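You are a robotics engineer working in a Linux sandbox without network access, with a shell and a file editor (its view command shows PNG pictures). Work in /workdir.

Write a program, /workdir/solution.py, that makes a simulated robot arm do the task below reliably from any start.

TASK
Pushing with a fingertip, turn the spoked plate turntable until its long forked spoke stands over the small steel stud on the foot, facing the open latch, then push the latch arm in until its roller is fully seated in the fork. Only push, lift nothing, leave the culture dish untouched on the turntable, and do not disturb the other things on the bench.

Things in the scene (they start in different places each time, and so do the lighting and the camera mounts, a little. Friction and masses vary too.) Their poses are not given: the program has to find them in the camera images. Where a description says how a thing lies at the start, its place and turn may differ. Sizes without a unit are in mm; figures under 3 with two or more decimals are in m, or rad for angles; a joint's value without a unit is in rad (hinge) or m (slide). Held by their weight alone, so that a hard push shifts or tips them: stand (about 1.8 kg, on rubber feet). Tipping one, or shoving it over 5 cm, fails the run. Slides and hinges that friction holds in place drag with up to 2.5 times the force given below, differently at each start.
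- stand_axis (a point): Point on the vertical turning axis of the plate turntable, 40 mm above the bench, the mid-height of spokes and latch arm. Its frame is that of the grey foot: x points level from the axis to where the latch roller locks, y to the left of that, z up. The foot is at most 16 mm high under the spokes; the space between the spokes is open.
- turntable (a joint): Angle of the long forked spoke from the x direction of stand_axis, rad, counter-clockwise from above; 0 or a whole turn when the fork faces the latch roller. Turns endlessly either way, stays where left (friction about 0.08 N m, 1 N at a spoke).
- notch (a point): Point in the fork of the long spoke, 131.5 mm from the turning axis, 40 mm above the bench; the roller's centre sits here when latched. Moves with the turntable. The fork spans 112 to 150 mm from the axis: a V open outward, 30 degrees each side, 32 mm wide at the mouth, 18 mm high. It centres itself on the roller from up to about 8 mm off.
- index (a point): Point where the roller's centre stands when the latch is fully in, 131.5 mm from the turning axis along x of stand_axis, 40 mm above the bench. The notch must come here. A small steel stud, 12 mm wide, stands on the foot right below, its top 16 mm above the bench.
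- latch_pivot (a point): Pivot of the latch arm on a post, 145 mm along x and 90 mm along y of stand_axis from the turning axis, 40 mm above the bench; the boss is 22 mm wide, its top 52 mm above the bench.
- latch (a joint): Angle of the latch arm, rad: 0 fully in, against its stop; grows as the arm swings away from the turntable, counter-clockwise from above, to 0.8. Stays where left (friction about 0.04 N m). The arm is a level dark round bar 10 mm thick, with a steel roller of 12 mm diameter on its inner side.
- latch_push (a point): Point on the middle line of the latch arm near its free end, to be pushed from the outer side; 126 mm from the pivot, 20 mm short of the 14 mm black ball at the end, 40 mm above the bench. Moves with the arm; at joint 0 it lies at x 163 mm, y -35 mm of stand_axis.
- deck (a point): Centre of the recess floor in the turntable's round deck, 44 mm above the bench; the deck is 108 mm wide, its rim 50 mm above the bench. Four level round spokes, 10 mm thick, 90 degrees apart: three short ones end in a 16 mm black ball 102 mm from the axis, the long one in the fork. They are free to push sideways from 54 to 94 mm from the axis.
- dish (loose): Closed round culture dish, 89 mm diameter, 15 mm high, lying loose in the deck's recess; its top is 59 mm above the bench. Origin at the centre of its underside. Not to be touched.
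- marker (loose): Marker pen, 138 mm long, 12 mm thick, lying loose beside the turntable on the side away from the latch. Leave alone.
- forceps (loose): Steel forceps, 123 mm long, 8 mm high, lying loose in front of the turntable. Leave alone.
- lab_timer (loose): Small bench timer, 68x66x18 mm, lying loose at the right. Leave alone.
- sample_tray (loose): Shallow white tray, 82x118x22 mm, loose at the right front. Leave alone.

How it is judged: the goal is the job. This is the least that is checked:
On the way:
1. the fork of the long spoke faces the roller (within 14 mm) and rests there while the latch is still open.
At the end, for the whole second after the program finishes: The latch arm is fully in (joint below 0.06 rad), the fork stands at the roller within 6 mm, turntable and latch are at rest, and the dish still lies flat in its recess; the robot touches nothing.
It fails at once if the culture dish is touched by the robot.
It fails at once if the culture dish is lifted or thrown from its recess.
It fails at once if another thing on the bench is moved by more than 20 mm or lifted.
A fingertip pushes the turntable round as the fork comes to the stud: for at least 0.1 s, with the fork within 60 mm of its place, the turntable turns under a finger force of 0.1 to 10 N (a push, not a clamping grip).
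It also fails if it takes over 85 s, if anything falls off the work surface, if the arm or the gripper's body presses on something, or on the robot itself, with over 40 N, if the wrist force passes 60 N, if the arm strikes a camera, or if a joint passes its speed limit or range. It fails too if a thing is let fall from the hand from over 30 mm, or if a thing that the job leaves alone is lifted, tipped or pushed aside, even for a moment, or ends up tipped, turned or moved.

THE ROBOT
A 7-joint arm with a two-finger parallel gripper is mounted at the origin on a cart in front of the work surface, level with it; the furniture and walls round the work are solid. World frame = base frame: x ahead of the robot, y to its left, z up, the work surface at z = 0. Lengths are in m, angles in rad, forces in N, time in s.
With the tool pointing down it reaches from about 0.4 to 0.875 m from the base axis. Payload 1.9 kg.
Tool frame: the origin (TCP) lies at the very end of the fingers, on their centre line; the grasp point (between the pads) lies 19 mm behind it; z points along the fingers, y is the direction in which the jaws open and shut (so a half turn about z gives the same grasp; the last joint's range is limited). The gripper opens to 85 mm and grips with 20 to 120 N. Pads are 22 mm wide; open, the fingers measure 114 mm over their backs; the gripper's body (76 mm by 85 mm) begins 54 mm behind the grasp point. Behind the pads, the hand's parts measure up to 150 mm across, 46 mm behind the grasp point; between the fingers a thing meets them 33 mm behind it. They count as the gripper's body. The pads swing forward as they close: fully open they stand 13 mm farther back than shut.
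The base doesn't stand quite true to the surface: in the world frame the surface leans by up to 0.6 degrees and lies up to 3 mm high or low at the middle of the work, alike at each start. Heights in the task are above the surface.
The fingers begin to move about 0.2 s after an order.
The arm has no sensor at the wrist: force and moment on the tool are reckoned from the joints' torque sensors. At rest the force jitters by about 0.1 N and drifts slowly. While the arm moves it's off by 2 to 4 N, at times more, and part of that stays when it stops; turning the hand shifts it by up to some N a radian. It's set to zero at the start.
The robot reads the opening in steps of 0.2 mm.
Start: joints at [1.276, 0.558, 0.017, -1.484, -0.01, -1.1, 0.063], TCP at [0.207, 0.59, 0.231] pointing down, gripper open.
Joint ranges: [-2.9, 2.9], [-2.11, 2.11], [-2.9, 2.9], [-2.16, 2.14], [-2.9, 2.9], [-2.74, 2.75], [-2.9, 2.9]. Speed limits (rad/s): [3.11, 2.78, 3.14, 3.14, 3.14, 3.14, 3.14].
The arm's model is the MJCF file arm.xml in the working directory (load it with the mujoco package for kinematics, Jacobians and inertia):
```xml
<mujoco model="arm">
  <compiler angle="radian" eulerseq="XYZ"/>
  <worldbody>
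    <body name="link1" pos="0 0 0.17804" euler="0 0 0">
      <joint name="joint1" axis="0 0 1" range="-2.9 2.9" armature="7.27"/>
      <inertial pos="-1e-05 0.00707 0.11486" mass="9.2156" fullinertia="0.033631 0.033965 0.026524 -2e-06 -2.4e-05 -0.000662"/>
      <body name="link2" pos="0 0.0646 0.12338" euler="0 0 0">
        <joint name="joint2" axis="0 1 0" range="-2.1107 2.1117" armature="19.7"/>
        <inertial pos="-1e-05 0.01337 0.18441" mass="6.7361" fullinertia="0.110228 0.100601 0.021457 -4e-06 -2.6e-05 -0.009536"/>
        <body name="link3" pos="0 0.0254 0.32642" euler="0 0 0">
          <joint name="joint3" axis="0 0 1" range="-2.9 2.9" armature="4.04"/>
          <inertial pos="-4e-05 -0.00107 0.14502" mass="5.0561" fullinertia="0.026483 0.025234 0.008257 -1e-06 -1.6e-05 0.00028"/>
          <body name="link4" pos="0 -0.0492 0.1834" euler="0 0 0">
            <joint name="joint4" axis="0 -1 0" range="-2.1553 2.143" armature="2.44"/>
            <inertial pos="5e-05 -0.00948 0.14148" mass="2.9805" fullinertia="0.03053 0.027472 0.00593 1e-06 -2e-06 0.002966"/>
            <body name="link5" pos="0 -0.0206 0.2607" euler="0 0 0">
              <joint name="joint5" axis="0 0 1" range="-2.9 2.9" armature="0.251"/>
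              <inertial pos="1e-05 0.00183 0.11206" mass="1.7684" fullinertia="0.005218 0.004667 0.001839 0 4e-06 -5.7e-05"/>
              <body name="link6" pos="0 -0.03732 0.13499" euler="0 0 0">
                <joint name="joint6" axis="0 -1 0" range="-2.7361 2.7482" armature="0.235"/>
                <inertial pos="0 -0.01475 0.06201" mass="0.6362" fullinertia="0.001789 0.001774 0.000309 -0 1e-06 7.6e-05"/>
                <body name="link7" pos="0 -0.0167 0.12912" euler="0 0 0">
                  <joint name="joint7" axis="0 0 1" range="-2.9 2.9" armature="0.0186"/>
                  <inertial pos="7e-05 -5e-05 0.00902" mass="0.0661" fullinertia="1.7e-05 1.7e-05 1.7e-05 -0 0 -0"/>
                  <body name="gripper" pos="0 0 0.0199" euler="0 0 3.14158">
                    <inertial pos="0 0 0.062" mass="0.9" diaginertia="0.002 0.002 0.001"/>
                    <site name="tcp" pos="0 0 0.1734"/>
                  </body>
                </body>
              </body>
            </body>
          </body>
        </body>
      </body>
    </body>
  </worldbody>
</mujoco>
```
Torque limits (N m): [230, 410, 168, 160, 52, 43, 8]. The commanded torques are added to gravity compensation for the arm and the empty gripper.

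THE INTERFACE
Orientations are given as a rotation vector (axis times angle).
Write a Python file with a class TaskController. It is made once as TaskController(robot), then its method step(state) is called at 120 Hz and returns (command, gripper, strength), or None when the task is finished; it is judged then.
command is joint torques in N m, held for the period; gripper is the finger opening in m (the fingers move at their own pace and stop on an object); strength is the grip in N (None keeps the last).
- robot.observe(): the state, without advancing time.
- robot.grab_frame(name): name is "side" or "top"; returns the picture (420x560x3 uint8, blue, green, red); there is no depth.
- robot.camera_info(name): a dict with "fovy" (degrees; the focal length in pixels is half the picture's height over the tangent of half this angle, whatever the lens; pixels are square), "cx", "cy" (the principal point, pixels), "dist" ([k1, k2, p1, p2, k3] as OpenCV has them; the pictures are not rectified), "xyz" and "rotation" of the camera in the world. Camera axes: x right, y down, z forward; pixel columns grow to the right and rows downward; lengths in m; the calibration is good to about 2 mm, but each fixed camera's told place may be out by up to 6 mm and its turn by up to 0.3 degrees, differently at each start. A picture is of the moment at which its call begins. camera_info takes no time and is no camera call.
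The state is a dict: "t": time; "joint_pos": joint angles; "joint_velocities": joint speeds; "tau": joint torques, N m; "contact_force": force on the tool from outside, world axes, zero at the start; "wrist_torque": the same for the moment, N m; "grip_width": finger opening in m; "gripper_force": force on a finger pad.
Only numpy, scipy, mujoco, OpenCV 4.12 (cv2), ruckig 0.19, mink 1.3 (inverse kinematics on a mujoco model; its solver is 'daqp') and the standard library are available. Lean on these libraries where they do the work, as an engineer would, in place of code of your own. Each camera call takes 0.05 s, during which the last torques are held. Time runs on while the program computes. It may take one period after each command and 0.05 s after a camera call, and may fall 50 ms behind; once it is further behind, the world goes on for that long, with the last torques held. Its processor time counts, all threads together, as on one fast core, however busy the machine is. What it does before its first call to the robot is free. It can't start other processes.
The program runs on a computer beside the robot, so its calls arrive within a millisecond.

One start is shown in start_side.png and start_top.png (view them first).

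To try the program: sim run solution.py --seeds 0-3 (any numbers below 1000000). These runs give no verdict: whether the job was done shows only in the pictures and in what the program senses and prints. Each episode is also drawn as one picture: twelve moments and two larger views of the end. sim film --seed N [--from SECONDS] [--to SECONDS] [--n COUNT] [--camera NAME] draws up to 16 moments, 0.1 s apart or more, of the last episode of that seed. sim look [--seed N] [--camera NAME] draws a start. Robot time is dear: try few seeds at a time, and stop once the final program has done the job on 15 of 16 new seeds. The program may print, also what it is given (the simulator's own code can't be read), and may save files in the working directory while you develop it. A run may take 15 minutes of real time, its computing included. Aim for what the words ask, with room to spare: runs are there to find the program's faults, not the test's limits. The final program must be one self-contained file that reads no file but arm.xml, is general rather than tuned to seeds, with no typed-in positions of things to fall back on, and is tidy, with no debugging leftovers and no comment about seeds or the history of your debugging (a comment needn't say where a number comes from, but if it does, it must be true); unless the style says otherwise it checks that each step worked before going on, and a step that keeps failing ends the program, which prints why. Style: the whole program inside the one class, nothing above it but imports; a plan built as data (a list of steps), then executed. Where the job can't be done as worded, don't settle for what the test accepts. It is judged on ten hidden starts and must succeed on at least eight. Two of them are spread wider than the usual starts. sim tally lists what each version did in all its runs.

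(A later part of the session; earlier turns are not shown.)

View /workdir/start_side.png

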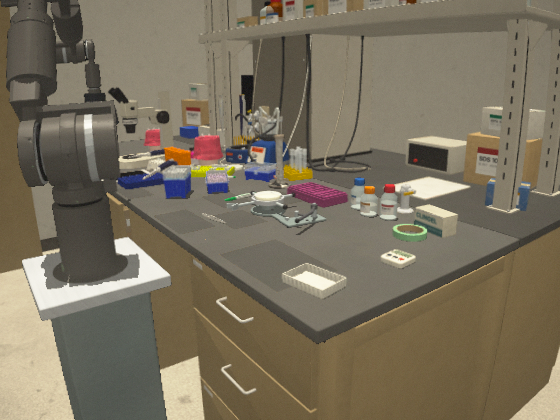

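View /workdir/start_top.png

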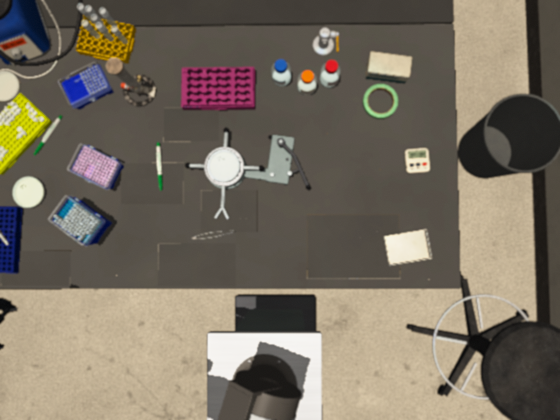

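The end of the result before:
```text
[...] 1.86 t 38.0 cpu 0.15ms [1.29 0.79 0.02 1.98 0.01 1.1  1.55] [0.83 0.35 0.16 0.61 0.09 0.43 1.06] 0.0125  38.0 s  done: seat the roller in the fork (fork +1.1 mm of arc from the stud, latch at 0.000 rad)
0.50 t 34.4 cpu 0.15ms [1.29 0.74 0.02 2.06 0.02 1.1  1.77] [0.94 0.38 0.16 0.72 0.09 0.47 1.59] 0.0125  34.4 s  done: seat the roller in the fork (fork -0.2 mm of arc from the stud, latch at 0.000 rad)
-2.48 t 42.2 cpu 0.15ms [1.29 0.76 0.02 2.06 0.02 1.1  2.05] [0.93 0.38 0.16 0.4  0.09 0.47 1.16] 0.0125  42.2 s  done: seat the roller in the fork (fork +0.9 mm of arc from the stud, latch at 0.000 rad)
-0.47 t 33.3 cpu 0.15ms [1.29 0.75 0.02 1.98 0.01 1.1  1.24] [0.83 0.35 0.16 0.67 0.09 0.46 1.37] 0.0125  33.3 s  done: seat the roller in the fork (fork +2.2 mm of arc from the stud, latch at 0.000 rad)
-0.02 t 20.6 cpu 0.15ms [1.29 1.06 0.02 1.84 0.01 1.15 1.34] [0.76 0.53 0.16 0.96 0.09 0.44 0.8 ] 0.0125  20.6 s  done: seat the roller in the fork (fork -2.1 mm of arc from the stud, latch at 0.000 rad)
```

```bash
cd /workdir; sim run dbg.py --seeds 1; python -c "import matplotlib; print('mpl')"
```

```text
seed 1: ran (43.79 s, 0.05 s of it while the program computed)
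  peaks (forces smoothed over 0.04 s; joint_speed as a share of its limit): {'wrist_N': 6.55, 'joint_speed': 0.59}
  printed:
      1.1 s  done: find the stand, latch open (fork -140.4 mm of arc from the stud, latch at 0.632 rad)
    miss -3.55 {'axis': (0.5320484461010201+0.05559869112300499j), 'yaw': np.float64(-1.2162771838760873), 'pivot': np.complex128(0.6667868834653822-0.04914171892302202j), 'latch': np.float64(0.6320000000000006), 'fork': np.float64(-0.10510870506083436), 'match': {'wheel': np.float64(6.797393321990967), 'foot': np.float32(4.3733253), 'latch': np.float32(3.9123445)}}
     11.2 s  done: swing the fork near the stud (fork -13.8 mm of arc from the stud, latch at 0.632 rad)
    miss -1.17 {'axis': (0.5320801570512651+0.05541347646820317j), 'yaw': np.float64(-1.2162771838760873), 'pivot': np.complex128(0.6668185944156272-0.04932693357782384j), 'latch': np.float64(0.6300000000000006), 'fork': np.float64(0.014112108277470671), 'match': {'wheel': np.float64(6.80029296875), 'foot': np.float32(4.6716228), 'latch': np.float32(3.9143908)}}
     21.1 s  done: bring the fork over the stud (fork +1.9 mm of arc from the stud, latch at 0.630 rad)
    miss -15.36 {'axis': (0.5319173737165819+0.05553055979097142j), 'yaw': np.float64(-1.2142771838760873), 'pivot': np.complex128(0.6668650222845972-0.04894016407922781j), 'latch': np.float64(0.06400000000000006), 'fork': np.float64(0.011171258061342337), 'match': {'wheel': np.float64(6.7296857833862305), 'foot': np.float32(4.629111), 'latch': np.float32(3.0929363)}}
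     31.5 s  done: swing the roller near the fork (fork +1.5 mm of arc from the stud, latch at 0.064 rad)
    miss 2.53 {'axis': (0.5320247023228166+0.055455464080717956j), 'yaw': np.float64(-1.2162771838760873), 'pivot': np.complex128(0.6667631396871787-0.04928494596530905j), 'latch': np.float64(0.006000000000000005), 'fork': np.float64(0.011588704147597939), 'match': {'wheel': np.float64(6.730778694152832), 'foot': np.float32(4.7062025), 'latch': np.float32(2.9707844)}}
     42.5 s  done: seat the roller in the fork (fork +1.5 mm of arc from the stud, latch at 0.006 rad)
    /workdir/data/r1799221602646066747.pkl
seed 1 drawn, picture: /workdir/pics/film_9_1.png
1 run
Traceback (most recent call last):
  File "<string>", line 1, in <module>
    import matplotlib; print('mpl')
    ^^^^^^^^^^^^^^^^^
ModuleNotFoundError: No module named 'matplotlib'
```

View /workdir/pics/film_9_1.png

```bash
cd /workdir; cat > /tmp/lg.py <<'E'
import pickle,sys,numpy as np
np.set_printoptions(suppress=True,linewidth=200,precision=1)
L,P=pickle.load(open(sys.argv[1],'rb'));n=int(sys.argv[2])
a,b=(float(sys.argv[3]),float(sys.argv[4])) if len(sys.argv)>3 else (0,99)
for r in L[::n]:
    if r[3]<.111 and a<r[0]<b: print(f"{r[0]:.2f}",r[1:4]*1e3,'err',(r[5:8]-r[1:4])*1e3,'F',r[8:11],'qe',(r[11:18]-r[18:25])*1e3,round(r[25]*1e3,1))
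E
python /tmp/lg.py data/r1799221602646066747.pkl 24
```

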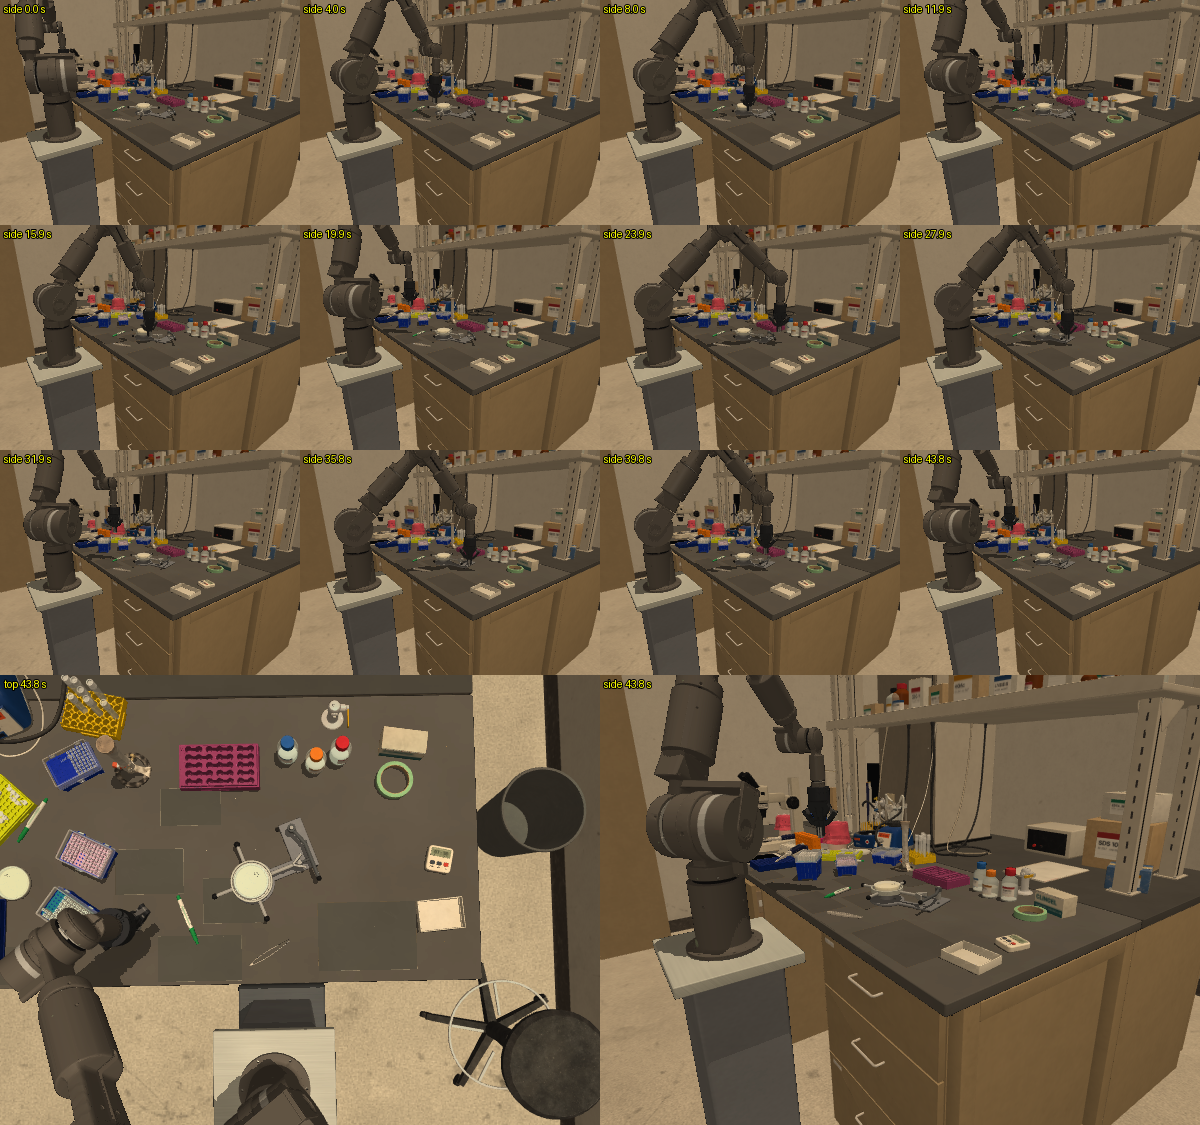

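```text
3.10 [451.9  24.8 110.6] err [-1.3 -2.   0.5] F [-3.3  1.4  0.7] qe [ 0.4 -0.3 -1.9 -0.2 -5.5 -4.9 37.9] 0.0
3.30 [453.   22.3 110. ] err [-0.8 -2.7  0.3] F [-2.9  1.9  0.7] qe [-1.2  0.1 -2.4 -0.2 -4.8 -2.9 34.7] 0.0
3.50 [453.   22.3 110. ] err [-0.6 -2.   0.2] F [-2.6  1.9  0.5] qe [-1.1  0.1 -1.1 -0.1 -4.6 -2.6 34.4] 0.0
3.70 [453.   22.3 110. ] err [-0.6 -1.6  0.2] F [-2.4  1.6  0.4] qe [-1.   0.1 -0.4 -0.1 -4.6 -2.6 34.3] 0.0
3.90 [453.   22.3 104.4] err [-0.5 -1.5  0.9] F [-2.5  1.3  2.5] qe [-1.  -1.2 -0.1  0.6 -4.7 -4.7 34.5] 0.0
4.10 [453.   22.3  86.5] err [-0.7 -1.5  1.1] F [-2.4  1.7  0.2] qe [-1.  -1.7 -0.1  0.6 -5.2 -5.7 35.1] 0.0
4.30 [453.   22.3  68.5] err [-0.8 -1.5  1.1] F [-2.8  1.   1.2] qe [-1.  -1.7 -0.1  0.3 -5.7 -5.8 35.8] 0.0
4.50 [453.   22.3  50.5] err [-0.8 -1.6  1. ] F [-2.4 -0.7  0.8] qe [-1.  -1.6 -0.1  0.2 -6.4 -5.7 36.5] 0.0
4.70 [453.   22.3  40. ] err [-0.7 -1.6  0.4] F [-3.3 -0.2  0.7] qe [-1.  -0.4 -0.  -0.1 -6.8 -4.  37. ] 0.0
4.90 [453.   22.3  40. ] err [-0.6 -1.6  0.1] F [-3.1 -0.1  1.5] qe [-1.   0.2 -0.  -0.1 -6.8 -3.  37.1] 0.0
5.10 [453.   22.3  40. ] err [-0.6 -1.6  0.1] F [-3.   0.1  1. ] qe [-1.   0.2 -0.  -0.1 -6.8 -3.  37.1] 0.0
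5.30 [453.2  21.7  40. ] err [-0.8 -0.9  0.1] F [-3.1 -0.5  1.3] qe [ 0.4  0.3  0.  -0.1 -6.6 -3.5 41.6] 0.0
5.50 [458.8  10.8  40. ] err [-1.8  1.7 -0.4] F [-2.9  0.6  0.3] qe [ 5.   0.7 -0.4 -1.  -1.6 -3.3 57.9] 0.0
5.70 [467.2  -0.6  40. ] err [-4.   1.4 -0.8] F [-2.8  1.2  0.6] qe [ 2.8 -0.2 -0.1 -5.4  2.8 -0.9 60.1] 0.0
5.90 [477.2 -10.5  40. ] err [-6.8  1.4 -1.4] F [-6.1  1.3  0.9] qe [ 1.6 -0.8  0.1 -9.8  6.5 -0.7 61. ] -0.0
6.10 [488.8 -18.7  40. ] err [-3.9  1.4 -0.9] F [-5.3  0.5 -0.5] qe [ 0.8 -0.7 -0.2 -6.2  8.7  1.4 62. ] -0.0
6.30 [501.6 -24.8  40. ] err [ 1.7  1.4 -0.7] F [-6.1  0.2 -0.9] qe [ 0.4 -0.7 -0.4 -4.5  9.6 16.1 60.5] -0.0
6.50 [515.2 -28.7  40. ] err [ 1.7  1.3 -0.5] F [-2.7 -1.  -1. ] qe [ 0.1 -0.7 -0.4 -3.2  9.7 13.3 59. ] -0.0
6.70 [529.2 -30.4  40. ] err [ 0.5  1.3 -0.3] F [-2.8 -0.7  0.2] qe [-0.1 -0.7 -0.3 -2.3  9.4  7.4 58. ] -0.0
6.90 [535.7 -30.4  40. ] err [ 0.9  1.2 -0.2] F [-0.9  1.  -0.1] qe [-1.6 -0.2  1.8 -0.   6.8  3.4 42.4] -0.0
7.10 [535.7 -30.4  40. ] err [ 0.9  1.2 -0.3] F [-0.   0.6  0.6] qe [-2.8  0.   3.4  0.7  4.7  1.4 35.4] -0.0
7.30 [535.7 -30.4  40. ] err [ 0.8  1.5 -0.3] F [0.2 0.9 0.6] qe [-2.8 -0.1  4.   0.5  4.   1.2 34.5] -0.0
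7.50 [535.2 -30.4  40. ] err [ 1.1  1.6 -0.2] F [0.7 3.1 0.5] qe [-1.1  0.4  2.8  1.9  3.6 -0.1 28.6] -0.0
7.70 [531.9 -30.4  40. ] err [4.5 0.9 0.5] F [1.9 3.2 0.1] qe [-0.4  2.8  1.1 10.7  2.8 -5.6 -8.6] 0.0
7.90 [528.6 -30.4  40. ] err [1.  0.6 0.6] F [3.9 2.6 0.6] qe [ -0.2   1.5   0.5   7.6   2.5 -11.2 -46.5] 0.0
8.10 [527.6 -30.4  40.3] err [-2.   0.5  0.2] F [4.2 1.8 1.1] qe [  0.1   0.9  -0.    3.5   3.1 -12.5 -36.5] 0.0
8.30 [527.6 -30.4  58.8] err [ 2.5  0.6 -2. ] F [ 2.   1.4 -1. ] qe [  0.3   2.6  -0.3  -2.6   3.5  16.1 -34.6] 0.0
8.50 [527.6 -30.4  96.5] err [-2.4  0.6 -4. ] F [1.4 2.3 0.1] qe [  0.4   2.5  -0.5 -10.9   3.7  16.7 -34.5] 0.0
8.70 [527.6 -30.4 110. ] err [-1.6  0.6 -1.5] F [ 0.6  2.4 -0.7] qe [  0.4   0.4  -0.5  -5.    3.7   5.6 -34.5] 0.0
13.15 [510.5 -28.1 110.4] err [-2.3 -0.5 -0.8] F [-5.8  6.3  0.6] qe [  0.3  -0.3  -1.8  -4.2   1.6   1.4 -44.2] 0.0
13.35 [510.8 -29.4 110. ] err [-1.1 -1.4 -0.3] F [-6.   7.5  0.8] qe [ -0.4   0.2  -3.3  -1.5   2.9   1.1 -35.5] 0.0
13.55 [510.8 -29.4 110. ] err [-0.6 -1.3 -0.2] F [-5.9  7.3  0.6] qe [ -0.1   0.3  -3.4  -0.6   3.4   1.1 -34.6] 0.0
13.75 [510.8 -29.4 109.8] err [-0.2 -0.2 -0.1] F [-5.9  6.6  0.7] qe [  0.    0.1  -1.6  -0.2   3.6   0.7 -34.5] 0.0
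13.95 [510.8 -29.4  97. ] err [3.  0.3 2.3] F [-6.3  6.8  0.6] qe [  0.   -1.2  -0.8   7.4   3.6  -5.5 -34.5] 0.0
14.15 [510.8 -29.4  79. ] err [3.8 0.4 2.6] F [-4.9  6.7  1.6] qe [  0.   -1.5  -0.4   8.8   3.6  -6.3 -34.5] 0.0
14.35 [510.8 -29.4  61. ] err [1.4 0.5 1.5] F [-5.5  6.3  1.6] qe [  0.1  -1.4  -0.2   4.1   3.6  -4.6 -34.5] 0.0
14.55 [510.8 -29.4  43.5] err [0.  0.4 0.8] F [-5.7  7.   0.1] qe [  0.   -1.   -0.2   1.9   3.6  -4.1 -34.5] 0.0
14.75 [510.8 -29.4  40. ] err [-0.4  0.4  0.1] F [-5.   7.2  0.8] qe [  0.1  -0.1  -0.2   0.7   3.6  -2.3 -34.5] 0.0
14.95 [510.8 -29.4  40. ] err [-0.7  0.4 -0.2] F [-5.   7.5  0.9] qe [  0.1   0.3  -0.2   0.3   3.6  -1.9 -34.5] 0.0
15.15 [510.8 -29.4  40. ] err [-0.7  0.4 -0.2] F [-5.1  7.4  0.7] qe [  0.1   0.3  -0.2   0.3   3.6  -1.9 -34.5] 0.0
15.35 [513.4 -29.9  40. ] err [-3.6  0.8 -1.2] F [-4.8  7.3  1. ] qe [-0.2 -0.3  0.4 -6.3  4.5  2.1 -4.2] 0.0
15.55 [518.4 -30.7  40. ] err [-3.6  1.  -1.9] F [-6.7  7.  -0.8] qe [ -0.1  -0.4   0.4 -10.2   5.4  10.3  51.1] 0.0
15.75 [523.4 -31.1  40. ] err [ 1.8  0.9 -1.1] F [-8.   6.9 -0.7] qe [-0.1 -0.3  0.2 -5.6  5.6 18.1 42.3] 0.0
15.95 [528.5 -31.3  40. ] err [ 0.9  0.9 -0.6] F [-8.8  6.2 -1.1] qe [-0.1 -0.3  0.2 -3.   5.7  9.7 41.3] 0.0
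16.15 [533.5 -31.1  40. ] err [ 0.2  0.8 -0.3] F [-8.4  4.7 -0.4] qe [-0.3 -0.3  0.2 -1.7  5.7  4.6 41.2] 0.0
16.35 [538.6 -30.7  40. ] err [-0.8  0.4 -0.4] F [-10.9   3.7   0.2] qe [-1.1 -0.2  0.2 -1.5  5.6  1.4 40.7] -0.0
16.55 [543.6 -30.   40. ] err [-1.1 -0.3 -0.3] F [-11.1   5.9   0.2] qe [-2.4 -0.3  0.2 -1.3  5.6  0.  39.9] -0.0
16.75 [545.9 -29.5  40. ] err [-0.5 -0.1 -0.2] F [-10.8   2.8   0.2] qe [-2.5 -0.1  0.8 -0.3  4.7 -0.5 34.7] -0.0
16.95 [545.5 -29.6  40. ] err [ 0.4  0.8 -0.1] F [-10.5   1.6   0.8] qe [-1.3  0.2  1.5  1.3  3.9 -1.2 29.7] -0.0
17.15 [542.3 -30.1  40. ] err [3.7 1.5 0.3] F [-10.7   3.7  -0.3] qe [-0.7  2.8  2.3  9.9  3.  -6.6 -6.1] -0.0
17.35 [539.1 -30.6  40. ] err [1.5 2.  0.6] F [-5.4  5.2 -0.1] qe [  0.1   1.6   2.6   8.5   2.6 -12.  -43.3] 0.0
17.55 [537.9 -30.8  40.2] err [-1.8  2.1  0.1] F [-5.2  5.3  0.2] qe [  0.7   0.8   2.2   4.    3.2 -13.7 -36.8] 0.0
17.75 [537.9 -30.8  57.3] err [ 3.4  1.9 -1.9] F [-5.3  6.7 -2.3] qe [  0.9   2.5   1.5  -1.7   3.5  16.5 -34.5] 0.0
17.95 [537.9 -30.8  95.2] err [-1.7  1.4 -4.2] F [-6.6  5.7 -0.9] qe [  1.    2.5   0.3 -11.3   3.7  19.2 -34.4] 0.0
18.15 [537.9 -30.8 109.9] err [-1.3  1.3 -1.7] F [-6.1  4.8 -1. ] qe [  1.    0.4   0.1  -5.3   3.7   6.9 -34.4] 0.0
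18.35 [536.8 -27.5 110.9] err [ 0.2 -0.9 -0.3] F [-6.2  3.6 -0.7] qe [ -2.8   0.1  -0.2  -0.2   3.9   2.2 -20.9] 0.0
22.80 [ 646.5 -167.1  110.9] err [ 0.6  1.  -0.1] F [0.6 1.7 0.6] qe [ 0.2 -1.1 -0.5 -2.   5.   4.8 43.3] 0.0
23.00 [ 648.7 -171.9  110. ] err [1.5 0.4 0. ] F [0.2 2.8 1.1] qe [-0.8  0.2  0.4  1.1  4.2  2.9 34.7] 0.0
23.20 [ 648.7 -171.9  110. ] err [ 1.4  0.4 -0.1] F [0.4 3.1 1.4] qe [-1.1  0.4  0.8  1.3  3.9  2.5 33.4] 0.0
23.40 [ 648.7 -171.9  110. ] err [ 1.3  0.5 -0.1] F [0.6 2.8 1.2] qe [-1.2  0.4  0.9  1.2  3.8  2.1 33.4] 0.0
23.60 [ 648.7 -171.9  106.9] err [0.8 0.6 1.2] F [1.1 2.4 2.5] qe [-1.2 -0.7  1.   3.1  3.7 -3.6 33.4] 0.0
23.80 [ 648.7 -171.9   89.5] err [-0.2  0.8  3.8] F [1.5 0.7 1.8] qe [ -1.2  -0.9   1.   11.3   3.7 -21.8  33.4] 0.0
24.00 [ 648.7 -171.9   71.5] err [0.2 0.7 2.3] F [1.  1.5 1.1] qe [ -1.2  -1.    1.    6.3   3.7 -11.9  33.4] 0.0
24.20 [ 648.7 -171.9   53.5] err [0.1 0.7 1.3] F [0.  1.1 1.6] qe [-1.2 -1.   1.   2.9  3.7 -6.2 33.4] 0.0
24.40 [ 648.7 -171.9   40.2] err [0.  0.7 0.3] F [-0.4  1.7  0.7] qe [-1.2 -0.3  1.   1.2  3.7 -2.7 33.4] 0.0
24.60 [ 648.7 -171.9   40. ] err [-0.2  1.1 -0.2] F [-0.2  1.3  1.1] qe [-0.6  0.2  1.   0.4  3.7 -1.8 33.4] 0.0
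24.80 [ 648.7 -171.9   40. ] err [-0.3  1.3 -0.3] F [-0.2  1.5  1.1] qe [-0.4  0.2  1.   0.3  3.7 -1.8 33.4] 0.0
25.00 [ 648.6 -171.9   40. ] err [-0.2  1.3 -0.3] F [-0.1  1.3  1.2] qe [-0.4  0.3  1.   0.6  3.7 -2.  32.6] 0.0
25.20 [ 641.8 -170.9   40. ] err [-0.1  1.7 -1.6] F [1.6 1.6 1.1] qe [ -0.2   2.9   1.9   2.    2.8  -3.1 -22.4] 0.0
25.40 [ 633.8 -169.3   40. ] err [ 0.1  0.8 -0.8] F [ 2.1  1.1 -0.1] qe [ -0.3   1.7   0.8   1.8   2.4  -2.1 -49. ] -0.0
25.60 [ 625.9 -167.1   40. ] err [ 0.   0.7 -0.4] F [ 2.7  1.  -0.2] qe [  0.1   1.    0.3   1.4   2.2  -2.1 -43.3] -0.0
25.80 [ 618.2 -164.4   40. ] err [-0.   0.6 -0.2] F [3.  0.7 0.2] qe [ -0.    0.6   0.3   1.2   2.1  -2.1 -43.2] -0.0
26.00 [ 610.7 -161.2   40. ] err [-0.1  0.5 -0.1] F [ 2.9 -0.3  0.2] qe [ -0.2   0.5   0.3   1.1   2.1  -2.1 -43.4] -0.0
26.20 [ 603.4 -157.5   40. ] err [-0.1  0.5 -0.1] F [ 1.1  0.2 -0.9] qe [ -0.2   0.4   0.3   1.    2.   -2.  -43.5] -0.0
26.40 [ 596.3 -153.3   40. ] err [-0.1  0.5 -0.1] F [ 1.5 -0.7 -1. ] qe [ -0.3   0.4   0.3   1.    2.   -2.1 -43.6] -0.0
26.60 [ 589.6 -148.6   40. ] err [-0.3 -0.  -0. ] F [ 1.  -1.3 -0.5] qe [ -0.3   0.4  -0.5   0.9   1.9  -2.1 -43.8] -0.0
26.80 [ 583.2 -143.5   40. ] err [-0.3 -0.1 -0. ] F [ 0.5 -2.4  0.6] qe [ -0.3   0.4  -0.5   0.9   1.9  -2.  -43.9] -0.0
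27.00 [ 578.3 -139.1   40. ] err [-0.6  0.1 -0. ] F [-0.4 -1.2 -1.1] qe [  0.    0.   -0.8  -0.1   2.2  -1.4 -39.9] -0.0
27.20 [ 578.3 -139.1   40. ] err [-1.   0.1 -0. ] F [-0.  -1.7 -1.1] qe [  0.5  -0.1  -1.7  -0.5   3.2  -1.4 -34.4] -0.0
27.40 [ 578.3 -139.1   40. ] err [-1.   0.1 -0. ] F [-0.  -1.6 -1.2] qe [  0.7  -0.   -2.   -0.4   3.6  -1.5 -34. ] -0.0
27.60 [ 578.4 -139.2   40. ] err [-1.1  0.2 -0. ] F [-0.1 -1.8 -1.2] qe [  1.   -0.2  -2.1  -0.8   3.7  -1.2 -32.4] -0.0
27.80 [ 581.6 -142.    40. ] err [-4.8  2.2 -1. ] F [-2.  -0.1 -0.9] qe [  3.5  -2.9  -2.7 -11.6   4.4   5.4   5.2] -0.0
28.00 [ 584.4 -144.5   40. ] err [-1.   0.7 -0.9] F [-2.7  0.9 -0.8] qe [ 1.8 -1.4 -2.3 -7.5  4.5 11.3 39. ] 0.0
28.20 [ 584.4 -144.5   45.2] err [ 2.   0.3 -2.7] F [-1.3  0.8 -3.3] qe [ 0.9  3.1 -1.  -3.4  4.  16.4 39.8] 0.0
28.40 [ 584.4 -144.5   78.2] err [ 1.6  0.4 -3. ] F [-0.3 -1.2 -1.5] qe [ 0.4  3.9 -0.5 -2.2  3.8 12.6 39.9] 0.0
28.60 [ 584.4 -144.5  107.3] err [ 0.8  0.7 -1.5] F [-1.2 -0.5 -1.2] qe [ 0.2  1.8 -0.3 -1.1  3.8  6.  40. ] 0.0
28.80 [ 584.3 -144.2  110.1] err [ 0.9  0.3 -0.3] F [-1.8 -0.3 -2.7] qe [-0.4  0.4 -0.2  0.3  3.7  3.  39.5] 0.0
33.25 [ 592.2 -159.   110.1] err [ 0.9 -0.3 -0.1] F [-3.   1.   0.8] qe [-0.6 -0.3 -1.1 -0.6  4.1  5.1 36.3] 0.0
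33.45 [ 592.3 -159.5  110. ] err [ 0.9 -0.3 -0.1] F [-2.9  1.2  0.7] qe [-0.9  0.4 -0.8  0.7  3.9  2.7 33.5] 0.0
33.65 [ 592.3 -159.5  110. ] err [ 0.9 -0.3 -0.1] F [-3.3  1.2  0.8] qe [-0.9  0.3 -0.7  0.7  3.8  2.7 33.3] 0.0
33.85 [ 592.3 -159.5  110. ] err [ 0.9 -0.3 -0.1] F [-2.9  1.1  0.7] qe [-1.   0.3 -0.6  0.7  3.8  2.6 33.3] 0.0
34.05 [ 592.3 -159.5   99.3] err [-1.6  0.2  2.3] F [-1.5 -0.7  1.4] qe [ -1.   -0.8  -0.6   6.7   3.7 -17.8  33.3] 0.0
34.25 [ 592.3 -159.5   81.3] err [ 0.4 -0.2  3.2] F [-1.6 -0.4  2.4] qe [ -1.   -1.   -0.6   9.8   3.7 -17.4  33.3] 0.0
34.45 [ 592.3 -159.5   63.3] err [ 0.1 -0.2  1.9] F [-2.6 -0.7  2.6] qe [-1.  -1.2 -0.6  4.7  3.7 -8.8 33.3] 0.0
34.65 [ 592.3 -159.5   45.4] err [-0.1 -0.2  1.1] F [-1.9 -0.1  2.7] qe [-1.  -1.  -0.6  2.2  3.7 -4.6 33.3] 0.0
34.85 [ 592.3 -159.5   40. ] err [-0.3 -0.2  0.3] F [-1.9 -0.4  1.6] qe [-1.  -0.2 -0.6  0.9  3.7 -2.1 33.3] 0.0
35.05 [ 592.3 -159.5   40. ] err [-0.5  0.5 -0.2] F [-2.1 -0.9  1.5] qe [-1.   0.3  0.3  0.3  3.7 -1.7 33.3] 0.0
35.25 [ 592.3 -159.5   40. ] err [-0.4  0.9 -0.2] F [-2.3 -0.7  1.7] qe [-0.2  0.2  0.4  0.2  3.7 -1.7 33.3] 0.0
35.45 [ 591.4 -158.7   40. ] err [-1.   1.2 -0.9] F [-2.2 -1.1  1.4] qe [-0.1  1.5  0.6  0.7  3.5 -3.6 23.1] 0.0
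35.65 [ 589.5 -157.2   40. ] err [-0.5  1.1 -1.2] F [-1.8 -1.3  0.8] qe [-0.1  2.   0.7  0.7  3.3 -2.   1.3] 0.0
35.85 [ 587.7 -155.6   40. ] err [-0.4  1.1 -0.7] F [-1.7 -0.6  0.7] qe [ -0.1   1.    0.8   0.4   3.2  -2.  -20.8] 0.0
36.05 [ 585.9 -153.9   40. ] err [-0.4  1.1 -0.4] F [-1.7 -1.1  1.4] qe [ -0.2   0.5   0.8   0.4   3.2  -2.  -42.6] 0.0
36.25 [ 584.1 -152.2   40. ] err [-0.4  1.1 -0.3] F [-2.4 -0.7  0.5] qe [ -0.2   0.3   0.8   0.3   3.2  -2.1 -38. ] 0.0
36.45 [ 582.3 -150.5   40. ] err [-0.4  1.1 -0.2] F [-2.1 -1.1  0.9] qe [ -0.2   0.2   0.8   0.3   3.2  -2.1 -37.7] 0.0
36.65 [ 580.6 -148.8   40. ] err [-0.4  1.1 -0.2] F [-1.4 -1.5 -0.2] qe [ -0.2   0.1   0.8   0.2   3.2  -2.1 -37.7] 0.0
36.85 [ 578.9 -147.    40. ] err [-0.4  1.1 -0.2] F [-1.6 -1.9  0.2] qe [ -0.2   0.1   0.8   0.3   3.2  -2.2 -37.7] 0.0
37.05 [ 577.3 -145.2   40. ] err [-0.4  1.1 -0.2] F [-1.4 -2.6  0.9] qe [ -0.2   0.1   0.8   0.2   3.2  -2.2 -37.7] 0.0
37.25 [ 575.7 -143.3   40. ] err [-0.5  1.1 -0.2] F [-1.5 -2.1 -0. ] qe [ -0.2   0.    0.8   0.2   3.2  -2.2 -37.6] 0.0
37.45 [ 574.1 -141.4   40. ] err [-0.4  1.1 -0.2] F [-0.8 -1.8 -0.3] qe [ -0.2   0.1   0.8   0.3   3.2  -2.3 -37.6] 0.0
37.65 [ 572.6 -139.5   40. ] err [-0.4  1.  -0.2] F [-1.2 -2.5 -0.7] qe [ -0.2   0.1   0.8   0.3   3.1  -2.  -37.7] -0.0
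37.85 [ 571.1 -137.6   40. ] err [-0.5  1.  -0.2] F [-1.9 -1.8 -0.7] qe [ -0.2   0.1   0.8   0.2   3.1  -2.2 -37.9] -0.0
38.05 [ 569.6 -135.6   40. ] err [-0.6  1.1 -0.1] F [-1.4 -1.2 -0.5] qe [ -0.2   0.    0.8   0.2   3.1  -2.4 -38. ] -0.0
38.25 [ 568.2 -133.6   40. ] err [-0.2  0.3 -0.1] F [-0.3 -3.2 -0.9] qe [ -0.2   0.2  -0.3   0.4   3.1  -0.9 -37.6] -0.0
38.45 [ 567.7 -132.8   40. ] err [ 0.1 -0.1  0. ] F [ 0.1 -7.8 -2.4] qe [ -0.2   0.   -1.    0.2   3.3   0.8 -37.2] -0.0
38.65 [ 568.6 -134.    40. ] err [-0.7  1.   0. ] F [ 0.1 -7.6 -2.4] qe [  1.9  -1.2  -1.4  -2.9   3.8   2.7 -23.8] -0.0
38.85 [ 571.3 -137.8   40. ] err [-3.9  2.7 -1.3] F [-1.1  0.  -0.4] qe [  3.9  -2.6  -1.8 -11.9   4.6   8.9  19.7] -0.0
39.05 [ 572.5 -139.4   40. ] err [-0.3  1.  -0.9] F [-2.4  0.4 -0.5] qe [ 1.9 -1.1 -1.5 -6.6  4.2 11.8 38.8] 0.0
39.25 [ 572.5 -139.4   54.6] err [ 1.2  0.3 -3.1] F [-2.3  0.7 -2.5] qe [ 0.9  4.  -1.2 -3.2  3.9 14.  39.1] 0.0
39.45 [ 572.5 -139.4   92.4] err [ 0.7  0.3 -2.6] F [-4.6 -0.  -0.7] qe [ 0.7  3.4 -1.2 -2.1  3.8  9.3 39.2] 0.0
39.65 [ 572.5 -139.4  109.8] err [ 0.5  0.3 -0.8] F [-2.5  1.  -0.5] qe [ 0.3  1.  -1.2 -0.7  3.8  4.3 39.2] 0.0
39.85 [ 571.4 -135.9  110.7] err [ 2.3 -2.8  1. ] F [-4.1 -0.8 -1.8] qe [-4.1  0.6 -1.2  5.   3.7  1.  35.9] 0.0
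```

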